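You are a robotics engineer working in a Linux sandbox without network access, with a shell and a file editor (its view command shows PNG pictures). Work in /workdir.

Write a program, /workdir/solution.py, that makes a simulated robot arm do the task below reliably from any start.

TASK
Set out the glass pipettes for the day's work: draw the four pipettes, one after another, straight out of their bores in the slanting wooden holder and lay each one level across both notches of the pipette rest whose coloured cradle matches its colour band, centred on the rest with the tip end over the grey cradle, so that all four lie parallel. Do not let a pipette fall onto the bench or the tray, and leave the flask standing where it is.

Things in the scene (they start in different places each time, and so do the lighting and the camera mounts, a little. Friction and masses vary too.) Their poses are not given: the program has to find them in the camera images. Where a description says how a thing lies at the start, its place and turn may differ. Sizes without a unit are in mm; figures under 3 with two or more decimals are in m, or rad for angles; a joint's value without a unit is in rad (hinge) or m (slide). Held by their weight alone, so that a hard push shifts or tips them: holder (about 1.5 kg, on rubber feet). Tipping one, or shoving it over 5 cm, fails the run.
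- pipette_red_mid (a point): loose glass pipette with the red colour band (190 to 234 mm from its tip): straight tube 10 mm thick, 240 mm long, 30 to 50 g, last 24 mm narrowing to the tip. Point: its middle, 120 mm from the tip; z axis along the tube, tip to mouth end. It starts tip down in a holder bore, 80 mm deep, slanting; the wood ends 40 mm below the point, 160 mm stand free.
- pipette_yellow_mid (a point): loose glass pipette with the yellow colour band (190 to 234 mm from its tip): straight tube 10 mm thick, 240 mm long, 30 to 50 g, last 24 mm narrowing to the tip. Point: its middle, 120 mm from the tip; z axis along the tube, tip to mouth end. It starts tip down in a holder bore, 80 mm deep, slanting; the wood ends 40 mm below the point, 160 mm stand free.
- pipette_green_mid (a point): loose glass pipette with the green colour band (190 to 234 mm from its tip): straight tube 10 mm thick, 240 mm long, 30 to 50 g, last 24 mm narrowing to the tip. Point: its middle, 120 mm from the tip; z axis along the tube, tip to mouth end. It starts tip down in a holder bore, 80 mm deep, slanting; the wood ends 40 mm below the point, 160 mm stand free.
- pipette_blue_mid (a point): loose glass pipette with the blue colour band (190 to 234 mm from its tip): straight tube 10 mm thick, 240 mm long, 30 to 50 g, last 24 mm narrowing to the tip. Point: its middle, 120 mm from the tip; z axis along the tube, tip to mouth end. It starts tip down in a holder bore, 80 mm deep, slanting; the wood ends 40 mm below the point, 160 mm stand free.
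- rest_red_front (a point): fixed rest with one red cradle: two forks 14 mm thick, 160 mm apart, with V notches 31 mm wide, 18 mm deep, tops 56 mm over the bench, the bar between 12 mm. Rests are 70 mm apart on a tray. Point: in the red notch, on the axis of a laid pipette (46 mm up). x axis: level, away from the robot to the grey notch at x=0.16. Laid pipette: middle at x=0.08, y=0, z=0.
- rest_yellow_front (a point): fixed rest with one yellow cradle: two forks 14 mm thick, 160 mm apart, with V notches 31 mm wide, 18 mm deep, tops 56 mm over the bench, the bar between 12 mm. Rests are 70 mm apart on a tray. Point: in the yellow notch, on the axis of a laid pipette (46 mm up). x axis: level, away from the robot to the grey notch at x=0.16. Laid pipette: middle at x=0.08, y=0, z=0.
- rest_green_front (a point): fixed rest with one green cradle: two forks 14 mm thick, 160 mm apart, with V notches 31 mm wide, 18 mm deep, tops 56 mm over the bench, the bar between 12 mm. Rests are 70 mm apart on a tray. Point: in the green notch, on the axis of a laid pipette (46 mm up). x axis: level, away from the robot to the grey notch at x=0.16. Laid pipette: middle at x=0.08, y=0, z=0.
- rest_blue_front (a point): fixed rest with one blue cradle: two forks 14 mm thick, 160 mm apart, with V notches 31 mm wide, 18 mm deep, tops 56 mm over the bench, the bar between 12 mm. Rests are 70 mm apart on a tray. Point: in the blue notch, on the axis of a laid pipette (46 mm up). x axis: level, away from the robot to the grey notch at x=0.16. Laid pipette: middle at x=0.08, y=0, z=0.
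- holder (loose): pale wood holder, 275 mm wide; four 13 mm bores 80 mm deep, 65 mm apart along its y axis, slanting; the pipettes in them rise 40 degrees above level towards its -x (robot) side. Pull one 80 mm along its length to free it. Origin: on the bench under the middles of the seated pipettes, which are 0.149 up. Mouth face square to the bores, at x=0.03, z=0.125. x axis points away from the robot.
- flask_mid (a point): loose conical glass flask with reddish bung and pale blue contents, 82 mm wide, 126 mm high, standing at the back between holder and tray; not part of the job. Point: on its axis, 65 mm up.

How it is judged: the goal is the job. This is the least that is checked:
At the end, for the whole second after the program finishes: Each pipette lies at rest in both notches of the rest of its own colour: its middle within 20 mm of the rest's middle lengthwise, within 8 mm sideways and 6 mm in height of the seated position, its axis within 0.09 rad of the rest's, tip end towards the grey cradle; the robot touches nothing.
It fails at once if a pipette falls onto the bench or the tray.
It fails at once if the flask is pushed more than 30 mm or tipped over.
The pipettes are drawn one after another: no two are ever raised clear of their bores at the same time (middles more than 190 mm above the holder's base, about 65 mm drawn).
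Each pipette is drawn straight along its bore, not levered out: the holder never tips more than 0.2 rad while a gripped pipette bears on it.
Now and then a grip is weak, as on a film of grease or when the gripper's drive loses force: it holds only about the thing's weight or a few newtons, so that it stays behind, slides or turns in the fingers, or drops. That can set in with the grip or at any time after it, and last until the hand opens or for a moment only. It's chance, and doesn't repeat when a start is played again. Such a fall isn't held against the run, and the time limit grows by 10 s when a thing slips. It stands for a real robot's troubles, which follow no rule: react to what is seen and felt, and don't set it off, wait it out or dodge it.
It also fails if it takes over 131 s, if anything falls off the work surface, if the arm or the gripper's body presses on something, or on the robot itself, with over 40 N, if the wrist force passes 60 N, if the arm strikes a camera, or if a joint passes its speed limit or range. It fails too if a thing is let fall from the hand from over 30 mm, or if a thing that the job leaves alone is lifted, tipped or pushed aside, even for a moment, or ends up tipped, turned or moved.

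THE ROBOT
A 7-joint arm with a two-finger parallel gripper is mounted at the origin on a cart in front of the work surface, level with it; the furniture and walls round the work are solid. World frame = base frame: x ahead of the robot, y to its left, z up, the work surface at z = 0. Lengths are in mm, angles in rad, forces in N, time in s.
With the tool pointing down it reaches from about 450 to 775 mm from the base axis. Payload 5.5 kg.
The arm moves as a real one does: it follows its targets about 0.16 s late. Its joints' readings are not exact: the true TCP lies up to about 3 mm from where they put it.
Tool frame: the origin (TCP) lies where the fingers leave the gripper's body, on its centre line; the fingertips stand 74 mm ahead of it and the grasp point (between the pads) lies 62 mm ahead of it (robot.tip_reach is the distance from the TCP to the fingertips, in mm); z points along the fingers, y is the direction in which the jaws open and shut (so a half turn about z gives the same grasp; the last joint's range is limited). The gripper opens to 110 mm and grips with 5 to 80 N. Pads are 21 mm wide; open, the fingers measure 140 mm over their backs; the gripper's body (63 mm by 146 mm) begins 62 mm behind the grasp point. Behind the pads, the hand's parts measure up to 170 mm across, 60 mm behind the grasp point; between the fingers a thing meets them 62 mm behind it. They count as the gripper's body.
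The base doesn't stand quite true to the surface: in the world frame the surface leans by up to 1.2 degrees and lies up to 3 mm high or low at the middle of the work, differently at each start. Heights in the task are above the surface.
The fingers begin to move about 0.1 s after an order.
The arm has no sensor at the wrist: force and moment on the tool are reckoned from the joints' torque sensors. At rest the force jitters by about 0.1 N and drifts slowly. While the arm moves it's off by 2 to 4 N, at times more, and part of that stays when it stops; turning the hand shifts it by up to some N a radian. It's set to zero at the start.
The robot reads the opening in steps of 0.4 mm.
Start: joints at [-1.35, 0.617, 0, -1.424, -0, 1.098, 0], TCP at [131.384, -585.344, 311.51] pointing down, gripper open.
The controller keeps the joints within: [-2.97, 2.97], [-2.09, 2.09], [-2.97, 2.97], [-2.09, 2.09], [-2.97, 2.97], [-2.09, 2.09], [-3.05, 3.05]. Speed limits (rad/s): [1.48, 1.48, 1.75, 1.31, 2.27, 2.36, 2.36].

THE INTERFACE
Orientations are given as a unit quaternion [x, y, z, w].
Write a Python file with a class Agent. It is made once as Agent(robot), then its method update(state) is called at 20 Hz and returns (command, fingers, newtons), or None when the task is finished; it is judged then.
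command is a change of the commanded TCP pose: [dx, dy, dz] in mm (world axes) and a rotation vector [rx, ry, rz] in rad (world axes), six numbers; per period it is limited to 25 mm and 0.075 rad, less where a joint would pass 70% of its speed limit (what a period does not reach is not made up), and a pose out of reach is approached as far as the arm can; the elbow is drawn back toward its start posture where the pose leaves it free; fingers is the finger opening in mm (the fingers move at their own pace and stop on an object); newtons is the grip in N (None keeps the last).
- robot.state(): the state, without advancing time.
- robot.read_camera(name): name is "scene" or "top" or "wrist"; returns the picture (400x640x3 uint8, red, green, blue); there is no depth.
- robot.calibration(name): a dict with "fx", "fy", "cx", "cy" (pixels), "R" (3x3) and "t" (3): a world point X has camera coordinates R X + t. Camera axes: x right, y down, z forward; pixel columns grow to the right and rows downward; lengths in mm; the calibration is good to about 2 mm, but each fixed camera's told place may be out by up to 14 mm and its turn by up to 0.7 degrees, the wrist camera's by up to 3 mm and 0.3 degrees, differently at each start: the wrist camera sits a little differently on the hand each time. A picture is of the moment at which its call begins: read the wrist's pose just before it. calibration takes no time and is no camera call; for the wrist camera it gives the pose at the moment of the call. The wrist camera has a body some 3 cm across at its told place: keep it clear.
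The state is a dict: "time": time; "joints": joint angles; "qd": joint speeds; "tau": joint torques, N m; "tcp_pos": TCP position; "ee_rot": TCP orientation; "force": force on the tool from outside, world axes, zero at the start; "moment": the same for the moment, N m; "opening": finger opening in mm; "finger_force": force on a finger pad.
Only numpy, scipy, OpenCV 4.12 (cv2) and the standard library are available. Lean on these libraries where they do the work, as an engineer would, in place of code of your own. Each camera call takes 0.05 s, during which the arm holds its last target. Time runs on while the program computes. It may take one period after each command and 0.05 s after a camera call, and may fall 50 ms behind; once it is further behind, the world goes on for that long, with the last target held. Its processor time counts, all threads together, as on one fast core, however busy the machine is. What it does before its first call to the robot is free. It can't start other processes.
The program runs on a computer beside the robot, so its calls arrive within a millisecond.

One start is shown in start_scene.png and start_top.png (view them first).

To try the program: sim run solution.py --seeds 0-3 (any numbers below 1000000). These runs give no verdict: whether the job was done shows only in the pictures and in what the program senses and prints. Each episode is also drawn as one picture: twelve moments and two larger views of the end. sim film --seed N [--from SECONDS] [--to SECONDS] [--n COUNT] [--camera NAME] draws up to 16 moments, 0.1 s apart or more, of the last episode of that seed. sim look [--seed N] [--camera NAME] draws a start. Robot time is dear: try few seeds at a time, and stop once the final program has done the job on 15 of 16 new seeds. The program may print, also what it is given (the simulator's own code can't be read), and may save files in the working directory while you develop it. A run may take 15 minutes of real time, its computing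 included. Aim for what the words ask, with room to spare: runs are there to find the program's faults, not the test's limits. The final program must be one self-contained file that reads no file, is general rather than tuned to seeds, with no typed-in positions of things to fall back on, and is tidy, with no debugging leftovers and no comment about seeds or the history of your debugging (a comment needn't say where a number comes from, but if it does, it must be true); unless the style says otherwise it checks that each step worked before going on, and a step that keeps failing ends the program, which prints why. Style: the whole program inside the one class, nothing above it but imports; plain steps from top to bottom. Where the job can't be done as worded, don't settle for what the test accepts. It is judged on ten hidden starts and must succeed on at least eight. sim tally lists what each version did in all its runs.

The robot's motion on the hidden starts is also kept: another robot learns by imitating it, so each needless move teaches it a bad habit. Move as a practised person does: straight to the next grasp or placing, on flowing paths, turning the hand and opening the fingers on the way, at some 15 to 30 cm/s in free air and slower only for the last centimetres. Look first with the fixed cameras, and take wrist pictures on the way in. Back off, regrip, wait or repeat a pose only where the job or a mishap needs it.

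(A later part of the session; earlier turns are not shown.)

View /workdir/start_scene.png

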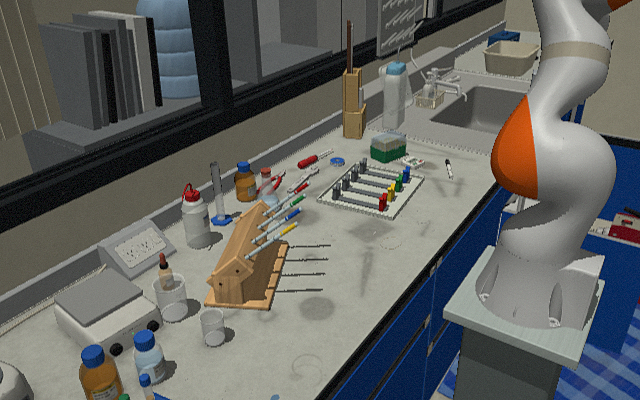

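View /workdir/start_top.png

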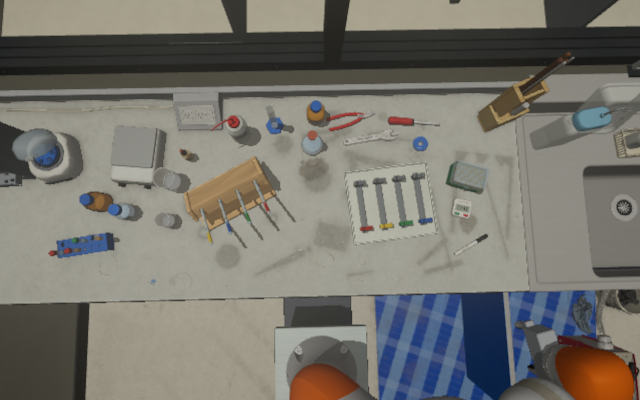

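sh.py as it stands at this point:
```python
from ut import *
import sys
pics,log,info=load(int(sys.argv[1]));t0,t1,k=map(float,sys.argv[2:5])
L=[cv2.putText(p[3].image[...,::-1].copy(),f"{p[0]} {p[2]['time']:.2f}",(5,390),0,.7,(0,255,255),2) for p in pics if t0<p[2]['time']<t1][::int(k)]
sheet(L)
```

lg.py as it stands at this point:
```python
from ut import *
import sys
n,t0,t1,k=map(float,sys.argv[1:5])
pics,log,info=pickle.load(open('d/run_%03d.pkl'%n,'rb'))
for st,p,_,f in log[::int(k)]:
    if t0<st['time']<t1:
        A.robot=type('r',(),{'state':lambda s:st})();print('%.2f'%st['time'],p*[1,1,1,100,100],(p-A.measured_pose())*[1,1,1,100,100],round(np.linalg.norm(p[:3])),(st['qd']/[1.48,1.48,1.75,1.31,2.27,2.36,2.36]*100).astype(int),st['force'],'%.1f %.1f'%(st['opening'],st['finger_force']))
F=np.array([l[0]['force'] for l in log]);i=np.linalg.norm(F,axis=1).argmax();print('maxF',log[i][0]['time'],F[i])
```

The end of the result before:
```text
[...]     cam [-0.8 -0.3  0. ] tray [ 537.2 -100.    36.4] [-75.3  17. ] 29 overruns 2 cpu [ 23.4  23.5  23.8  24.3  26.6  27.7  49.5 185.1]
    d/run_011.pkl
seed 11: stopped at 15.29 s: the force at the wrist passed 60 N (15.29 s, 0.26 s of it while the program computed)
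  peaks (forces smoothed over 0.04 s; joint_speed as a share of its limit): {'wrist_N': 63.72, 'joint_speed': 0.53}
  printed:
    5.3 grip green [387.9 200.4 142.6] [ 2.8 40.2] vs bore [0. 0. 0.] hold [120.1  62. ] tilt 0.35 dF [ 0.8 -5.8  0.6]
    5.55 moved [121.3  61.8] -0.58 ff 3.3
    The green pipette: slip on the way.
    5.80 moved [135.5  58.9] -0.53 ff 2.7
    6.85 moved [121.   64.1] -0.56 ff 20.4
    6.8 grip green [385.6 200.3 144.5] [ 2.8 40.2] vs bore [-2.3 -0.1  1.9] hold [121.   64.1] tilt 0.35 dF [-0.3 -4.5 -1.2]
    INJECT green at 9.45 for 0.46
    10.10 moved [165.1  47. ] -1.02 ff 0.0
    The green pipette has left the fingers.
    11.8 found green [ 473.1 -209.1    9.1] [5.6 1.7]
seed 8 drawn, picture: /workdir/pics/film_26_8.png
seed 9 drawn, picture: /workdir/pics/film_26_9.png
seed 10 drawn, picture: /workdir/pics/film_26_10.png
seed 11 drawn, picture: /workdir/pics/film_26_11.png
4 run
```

```bash
cd /workdir; python3 sh.py 12 22 31 1; cp d/sheet.png d/s12.png; python3 lg.py 12 22.3 26 3; python3 sh.py 11 8.5 14 2;cp d/sheet.png d/s11.png; python3 lg.py 11 11.5 14.5 1
```

View /workdir/d/s12.png

View /workdir/d/s11.png

View /workdir/pics/film_26_11.png

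```text
22.45 [404.8  95.7 235.   17.6   0.2] [-1.7  0.7 -0.4  1.  -0. ] 478 [ 0 -2  0 -4  0 -2  0] [-1.5  4.7 -1.9] 0.4 0.0
22.73 [401.3 100.8 235.   24.4   1.5] [-3.6  5.3 -0.   7.   1.4] 476 [ 0  0  2  0  0  1 -5] [-1.8  2.8 -1.3] 9.3 0.0
22.88 [395.3 109.8 235.   36.2   3.8] [-7.1 10.6  0.  13.9  2.7] 473 [  0   1   6   2  -1   4 -15] [-1.9  2.2 -0.8] 19.7 0.0
23.03 [386.8 122.3 235.   52.7   7.1] [-10.4  15.4   0.   20.3   4. ] 469 [  3   2   9   3  -4   7 -23] [-3.5  2.9 -1.1] 20.1 0.0
23.18 [377.9 135.5 234.8  70.1  10.5] [-11.8  17.4  -0.1  23.    4.5] 465 [  7   3  12   5  -7   9 -28] [-3.1  2.8 -1.1] 20.1 0.0
23.38 [368.8 148.8 215.7  88.1  14. ] [ -9.8  14.1 -18.1  19.3   3.8] 452 [  8   4   8   2  -7   4 -18] [-4.7  5.5 -1.9] 20.1 0.0
23.53 [365.5 153.6 176.   94.7  15.3] [ -6.6   8.9 -45.5  12.3   2.4] 434 [ 14  24   6  -7 -12 -13 -16] [-4.1  3.2  1.4] 20.1 0.0
23.73 [365.5 153.9 125.2  95.3  15.4] [ -1.1   1.3 -56.1   2.1   0.4] 416 [  7  27  -1  -7  -6 -20   0] [-6.7  4.3  0.9] 20.1 0.0
23.88 [365.8 153.8  94.8  95.3  15.4] [ -0.6  -0.1 -47.2   0.4   0.1] 408 [  8  39  -7  -6  -5 -27   4] [-4.6  4.5 -1.2] 20.1 0.0
24.08 [366.1 153.7  76.   95.3  15.4] [  0.2  -0.2 -27.2   0.1  -0. ] 404 [  4  24  -4   0  -2 -15   2] [-5.   2.4 -1. ] 20.1 0.0
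24.28 [366.3 153.6  65.3  95.3  15.4] [  0.3  -0.2 -13.1  -0.   -0. ] 403 [ 2 10 -2  0  0 -6  0] [-4.6  3.7 -1.6] 20.1 0.0
24.43 [366.4 153.5  59.6  95.3  15.4] [ 0.1 -0.2 -9.2 -0.   0. ] 402 [ 2  9 -3  0  0 -5  0] [-4.9  5.3 -0.7] 20.1 0.0
24.63 [366.4 153.3  53.3  95.2  15.4] [ 0.1 -0.2 -7.3 -0.  -0. ] 401 [ 1  4 -1  0  0 -2  0] [-4.3  2.9 -0.1] 20.1 0.0
24.78 [366.4 153.   47.8  95.2  15.4] [-0.  -0.3 -7.6 -0.   0. ] 400 [ 2  5 -2  0  0 -3  0] [-4.4  3.7  0.6] 20.1 0.0
24.98 [366.3 152.7  41.7  95.2  15.4] [-0.1 -0.4 -7.7 -0.   0. ] 399 [ 1  5 -1  0  0 -3  0] [-6.7  4.1 -0.3] 20.1 0.0
25.18 [366.2 152.4  35.7  95.2  15.4] [-0.1 -0.3 -6.6  0.  -0. ] 398 [ 1  4 -1  0  0 -2  0] [-6.1  4.9 -0.3] 20.1 0.0
25.33 [366.1 152.3  30.4  95.3  15.4] [-0.1 -0.3 -7.1  0.   0. ] 398 [ 2  6 -2  0  0 -3  0] [-6.3  5.  -0.2] 20.1 0.0
25.53 [366.1 152.1  24.2  95.3  15.4] [-0.1 -0.2 -7.   0.  -0. ] 397 [ 0  4  0  0  0 -2  0] [-4.8  3.2 -0.8] 20.1 0.0
25.68 [366.1 152.1  19.6  95.3  15.4] [-0.1 -0.1 -6.6  0.   0. ] 397 [ 1  5 -1  1  0 -3  0] [-5.1  3.4 -0.5] 20.1 0.0
25.83 [366.1 152.   15.1  95.3  15.4] [-0.  -0.  -6.2  0.   0. ] 397 [ 1  5 -1  1  0 -2  0] [-6.5  3.4 -0.8] 20.1 0.0
25.98 [366.1 152.   13.6  95.3  15.4] [-0.  -0.  -3.1  0.  -0. ] 397 [ 1  4 -1  1  0 -2  0] [-6.   3.5 -0.9] 20.1 0.0
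maxF 28.5333 [-9.4  3.3 40.2]
11.59 [666.1  72.1  37.    8.4  -1.4] [ 0.1 -0.  -5.9  0.1 -0. ] 671 [ 0  2  0  0  0 -1  0] [ 1.5 -3.5  0.3] 20.1 0.0
11.64 [666.2  72.1  35.    8.4  -1.4] [ 0.1 -0.  -6.7  0.1 -0. ] 671 [ 0  2  0  0  0 -1  0] [ 1.1 -2.8  2. ] 20.1 0.0
11.69 [666.2  72.1  33.6   8.4  -1.4] [ 0.1 -0.  -6.8  0.1  0. ] 671 [ 0  3  0  0  0 -1  0] [ 1.1 -3.2  1.3] 20.1 0.0
11.74 [666.2  72.1  32.1   8.4  -1.4] [ 0.  -0.  -6.6  0.1  0. ] 671 [ 0  3  0  0  0 -1  0] [ 1.4 -3.3  0.7] 20.1 0.0
11.79 [666.2  72.1  30.1   8.4  -1.4] [ 0.1 -0.  -6.9  0.1  0. ] 671 [ 0  3  0  1  0 -1  0] [ 1.  -2.7  0.1] 20.1 0.0
11.89 [666.3  72.1  28.2   8.5  -1.4] [ 0.1 -0.  -5.8  0.1 -0. ] 671 [ 0  2  0  0  0 -1  0] [-0.2 -2.5  0.9] 20.1 0.0
11.94 [666.3  72.1  26.3   8.5  -1.4] [ 0.1 -0.  -6.6  0.1 -0. ] 671 [ 0  2  0  0  0 -1  0] [ 0.2 -2.7  0.7] 20.1 0.0
11.99 [666.3  72.1  24.8   8.5  -1.4] [ 0.1 -0.  -6.7  0.1  0. ] 671 [ 0  3  0  0  0 -1  0] [ 1.3 -2.5  0.5] 20.1 0.0
12.04 [666.3  72.1  23.3   8.5  -1.4] [ 0.1 -0.  -6.6  0.1  0. ] 671 [ 0  3  0  1  0 -1  0] [ 1.6 -2.4  0.8] 20.1 0.0
12.09 [666.3  72.1  21.8   8.5  -1.4] [ 0.1 -0.  -6.4  0.   0. ] 671 [ 0  3  0  1  0 -1  0] [ 1.5 -2.7  1.3] 20.1 0.0
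12.14 [666.3  72.1  20.3   8.5  -1.4] [ 0.  -0.  -6.2  0.  -0. ] 671 [ 0  3  0  1  0 -1  0] [ 0.9 -2.3  1.1] 20.1 0.0
12.19 [666.3  72.1  18.8   8.5  -1.4] [ 0.  -0.  -6.1  0.  -0. ] 670 [ 0  3  0  0  0 -1  0] [ 0.6 -3.2  1.1] 20.1 0.0
12.24 [666.3  72.1  17.3   8.5  -1.4] [ 0.  -0.  -6.1  0.  -0. ] 670 [ 0  3  0  1  0 -1  0] [ 1.2 -4.1  1.1] 20.1 0.0
12.29 [666.3  72.1  15.8   8.5  -1.4] [ 0.  -0.  -6.1  0.   0. ] 670 [ 0  3  0  1  0 -1  0] [ 1.  -4.4 -0. ] 20.1 0.0
12.34 [666.4  72.1  14.3   8.5  -1.4] [ 0.  -0.  -6.1  0.  -0. ] 670 [ 0  3  0  1  0 -1  0] [ 1.8 -4.3  0.4] 20.1 0.0
12.39 [666.4  72.1  12.8   8.5  -1.4] [ 0.  -0.  -6.1  0.  -0. ] 670 [ 0  3  0  0  0 -1  0] [ 1.7 -4.5  2. ] 20.1 0.0
12.44 [666.4  72.1  12.    8.5  -1.4] [-0.   0.  -5.5  0.   0. ] 670 [ 0  3  0  1  0 -1  0] [ 1.8 -4.6  1.8] 20.1 0.0
12.49 [666.4  72.1  12.    8.5  -1.4] [-0. -0. -4.  0.  0.] 670 [ 0  3  0  1  0 -1  0] [ 1.2 -3.8  1.4] 20.1 0.0
12.54 [666.4  72.1  12.    8.5  -1.4] [ 0.  -0.  -2.6  0.  -0. ] 670 [ 0  2  0  0  0 -1  0] [ 0.4 -3.   0.9] 20.1 0.0
12.59 [666.4  72.1  12.    8.5  -1.4] [ 0.   0.  -1.5  0.  -0. ] 670 [0 1 0 0 0 0 0] [ 0.8 -3.1  0.8] 20.1 0.0
12.64 [666.4  72.1  12.    8.5  -1.4] [-0. -0. -1. -0. -0.] 670 [0 0 0 0 0 0 0] [-5.9 -4.4 22.5] 20.1 10.8
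12.69 [666.4  72.1  12.    8.5  -1.4] [-0. -0. -1. -0. -0.] 670 [0 0 0 0 0 0 0] [-8.4 -4.5 27.5] 20.1 13.3
12.74 [666.4  72.1  12.    8.5  -1.4] [-0.2 -1.  -1.  -0.   0. ] 670 [ 0  0  0  0  0 -1  0] [-2.6  9.  22.9] 11.2 10.7
12.79 [666.4  72.1  14.4   8.5  -1.4] [-0.4 -0.9  1.4 -0.   0.1] 670 [0 0 0 0 0 0 0] [-5.2  5.9 26.5] 9.3 33.1
12.89 [666.4  72.1  18.2   8.5  -1.4] [-0.4 -0.9  5.3 -0.   0.1] 670 [0 0 0 0 0 0 0] [-5.3  5.2 27.3] 9.3 33.4
12.94 [666.4  72.1  12.    8.5  -1.4] [-0.3 -0.9 -1.2 -0.   0.1] 670 [0 0 0 0 0 0 0] [0.8 4.1 7.8] 9.7 20.6
12.99 [666.4  72.1  12.    8.5  -1.4] [-0.1 -0.4 -1.9 -0.   0. ] 670 [ 0 -3  0 -1  0  1  0] [-0.2 -3.9  0.2] 9.3 20.0
13.04 [666.4  72.1  12.    8.5  -1.4] [-0.1 -0.1 -2.6 -0.   0. ] 670 [0 0 0 0 0 0 0] [ 0.7 -3.3  1.6] 9.3 20.0
13.09 [666.4  72.1  12.    8.5  -1.4] [-0.1 -0.  -1.9  0.   0. ] 670 [0 1 0 0 0 0 0] [ 0.5 -2.3  0.2] 9.3 20.0
13.14 [666.4  72.1  12.    8.5  -1.4] [-0.1 -0.  -1.1  0.   0. ] 670 [0 0 0 0 0 0 0] [-1.  -2.5 14.1] 9.3 27.3
13.19 [666.4  72.1  12.    8.5  -1.4] [-0.1 -0.  -1.   0.  -0. ] 670 [0 0 0 0 0 0 0] [-6.3 -3.3 24.4] 9.3 31.5
13.24 [666.4  72.1  14.    8.5  -1.4] [-0.1 -0.   1.1  0.  -0. ] 670 [0 0 0 0 0 0 0] [-8.4 -3.7 29.1] 9.3 33.2
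13.34 [666.4  72.1  17.6   8.5  -1.4] [-0.1 -0.   4.7  0.  -0. ] 670 [0 0 0 0 0 0 0] [-9.7 -4.  31.3] 9.3 34.2
13.39 [666.4  72.1  12.    8.5  -1.4] [-0.1 -0.  -1.1  0.  -0. ] 670 [0 0 0 0 0 0 0] [-4.2 -3.2 13.7] 9.3 26.6
13.44 [666.4  72.1  12.    8.5  -1.4] [-0.  -0.  -1.7  0.  -0. ] 670 [ 0 -2  0 -1  0  0  0] [ 0.4 -2.1 -0.2] 9.3 20.0
13.49 [666.4  72.1  12.    8.5  -1.4] [-0.1 -0.  -2.3  0.   0. ] 670 [0 0 0 0 0 0 0] [ 1.6 -2.2  2.7] 9.3 20.0
13.54 [666.4  72.1  12.    8.5  -1.4] [-0.1 -0.  -1.7  0.   0. ] 670 [0 1 0 0 0 0 0] [ 1.3 -2.2  1.8] 9.3 20.0
13.59 [666.4  72.1  12.    8.5  -1.4] [-0.1 -0.  -1.1  0.   0. ] 670 [0 0 0 0 0 0 0] [-2.9 -3.1 18.5] 9.3 28.3
13.64 [666.4  72.1  12.    8.5  -1.4] [-0.1 -0.  -1.   0.  -0. ] 670 [0 0 0 0 0 0 0] [-6.4 -3.5 26.2] 9.3 31.8
13.69 [666.4  72.1  14.4   8.5  -1.4] [-0.1 -0.   1.4  0.  -0. ] 670 [0 0 0 0 0 0 0] [-8.4 -3.7 30. ] 9.3 33.4
13.74 [666.4  72.1  18.2   8.5  -1.4] [-0.1 -0.1  5.3 -0.  -0. ] 670 [0 0 0 0 0 0 0] [-9.  -3.8 30.9] 9.3 33.8
13.79 [666.4  72.1  12.    8.5  -1.4] [-0.1 -0.  -1.2  0.  -0. ] 670 [0 0 0 0 0 0 0] [-2.6 -3.  11.6] 9.3 25.1
13.84 [666.4  72.1  12.    8.5  -1.4] [-0.  -0.  -1.9  0.  -0. ] 670 [ 0 -3  0 -1  0  1  0] [ 0.8 -3.2  0.8] 9.3 20.0
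13.89 [666.4  72.1  12.    8.5  -1.4] [-0.1 -0.  -2.6  0.   0. ] 670 [0 0 0 0 0 0 0] [ 1.7 -2.5  2.9] 9.3 20.0
13.94 [666.4  72.1  12.    8.5  -1.4] [-0.1 -0.  -1.9  0.   0. ] 670 [0 2 0 0 0 0 0] [ 1.4 -3.2  1.5] 9.3 20.0
13.99 [666.4  72.1  12.    8.5  -1.4] [-0.1 -0.  -1.1  0.   0. ] 670 [0 0 0 0 0 0 0] [-0.7 -3.9 15.1] 9.3 27.4
14.04 [666.4  72.1  12.    8.5  -1.4] [-0.1 -0.  -1.   0.  -0. ] 670 [0 0 0 0 0 0 0] [-5.8 -4.6 25.2] 9.3 31.6
14.09 [666.4  72.1  14.    8.5  -1.4] [-0.1 -0.   1.1  0.  -0. ] 670 [0 0 0 0 0 0 0] [-7.9 -4.6 29.5] 9.3 33.3
14.19 [666.4  72.1  17.6   8.5  -1.4] [-0.1 -0.   4.7  0.  -0. ] 670 [0 0 0 0 0 0 0] [-9.3 -4.8 32.1] 9.3 34.4
14.24 [666.4  72.1  12.    8.5  -1.4] [-0.1 -0.  -1.1  0.  -0. ] 670 [0 0 0 0 0 0 0] [-3.8 -4.2 14.5] 9.3 26.7
14.29 [666.4  72.1  12.    8.5  -1.4] [-0.  -0.  -1.8  0.  -0. ] 670 [ 0 -2  0 -1  0  0  0] [-0.3 -2.5  0.1] 9.3 20.0
14.34 [666.4  72.1  12.    8.5  -1.4] [-0.1 -0.  -2.3  0.   0. ] 670 [0 0 0 0 0 0 0] [ 0.6 -1.6  2.2] 9.3 20.0
14.39 [666.4  72.1  12.    8.5  -1.4] [-0.1 -0.  -1.7  0.   0. ] 670 [0 1 0 0 0 0 0] [ 0.2 -2.1  0.4] 9.3 20.0
14.44 [666.4  72.1  12.    8.5  -1.4] [-0.1 -0.  -1.1  0.   0. ] 670 [0 0 0 0 0 0 0] [-4.3 -3.  17.2] 9.3 28.5
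14.49 [666.4  72.1  12.    8.5  -1.4] [-0.1 -0.  -1.   0.  -0. ] 670 [0 0 0 0 0 0 0] [-7.7 -3.6 24.6] 9.3 31.9
maxF 20.4417 [-10.1  -4.5  33.1]
```

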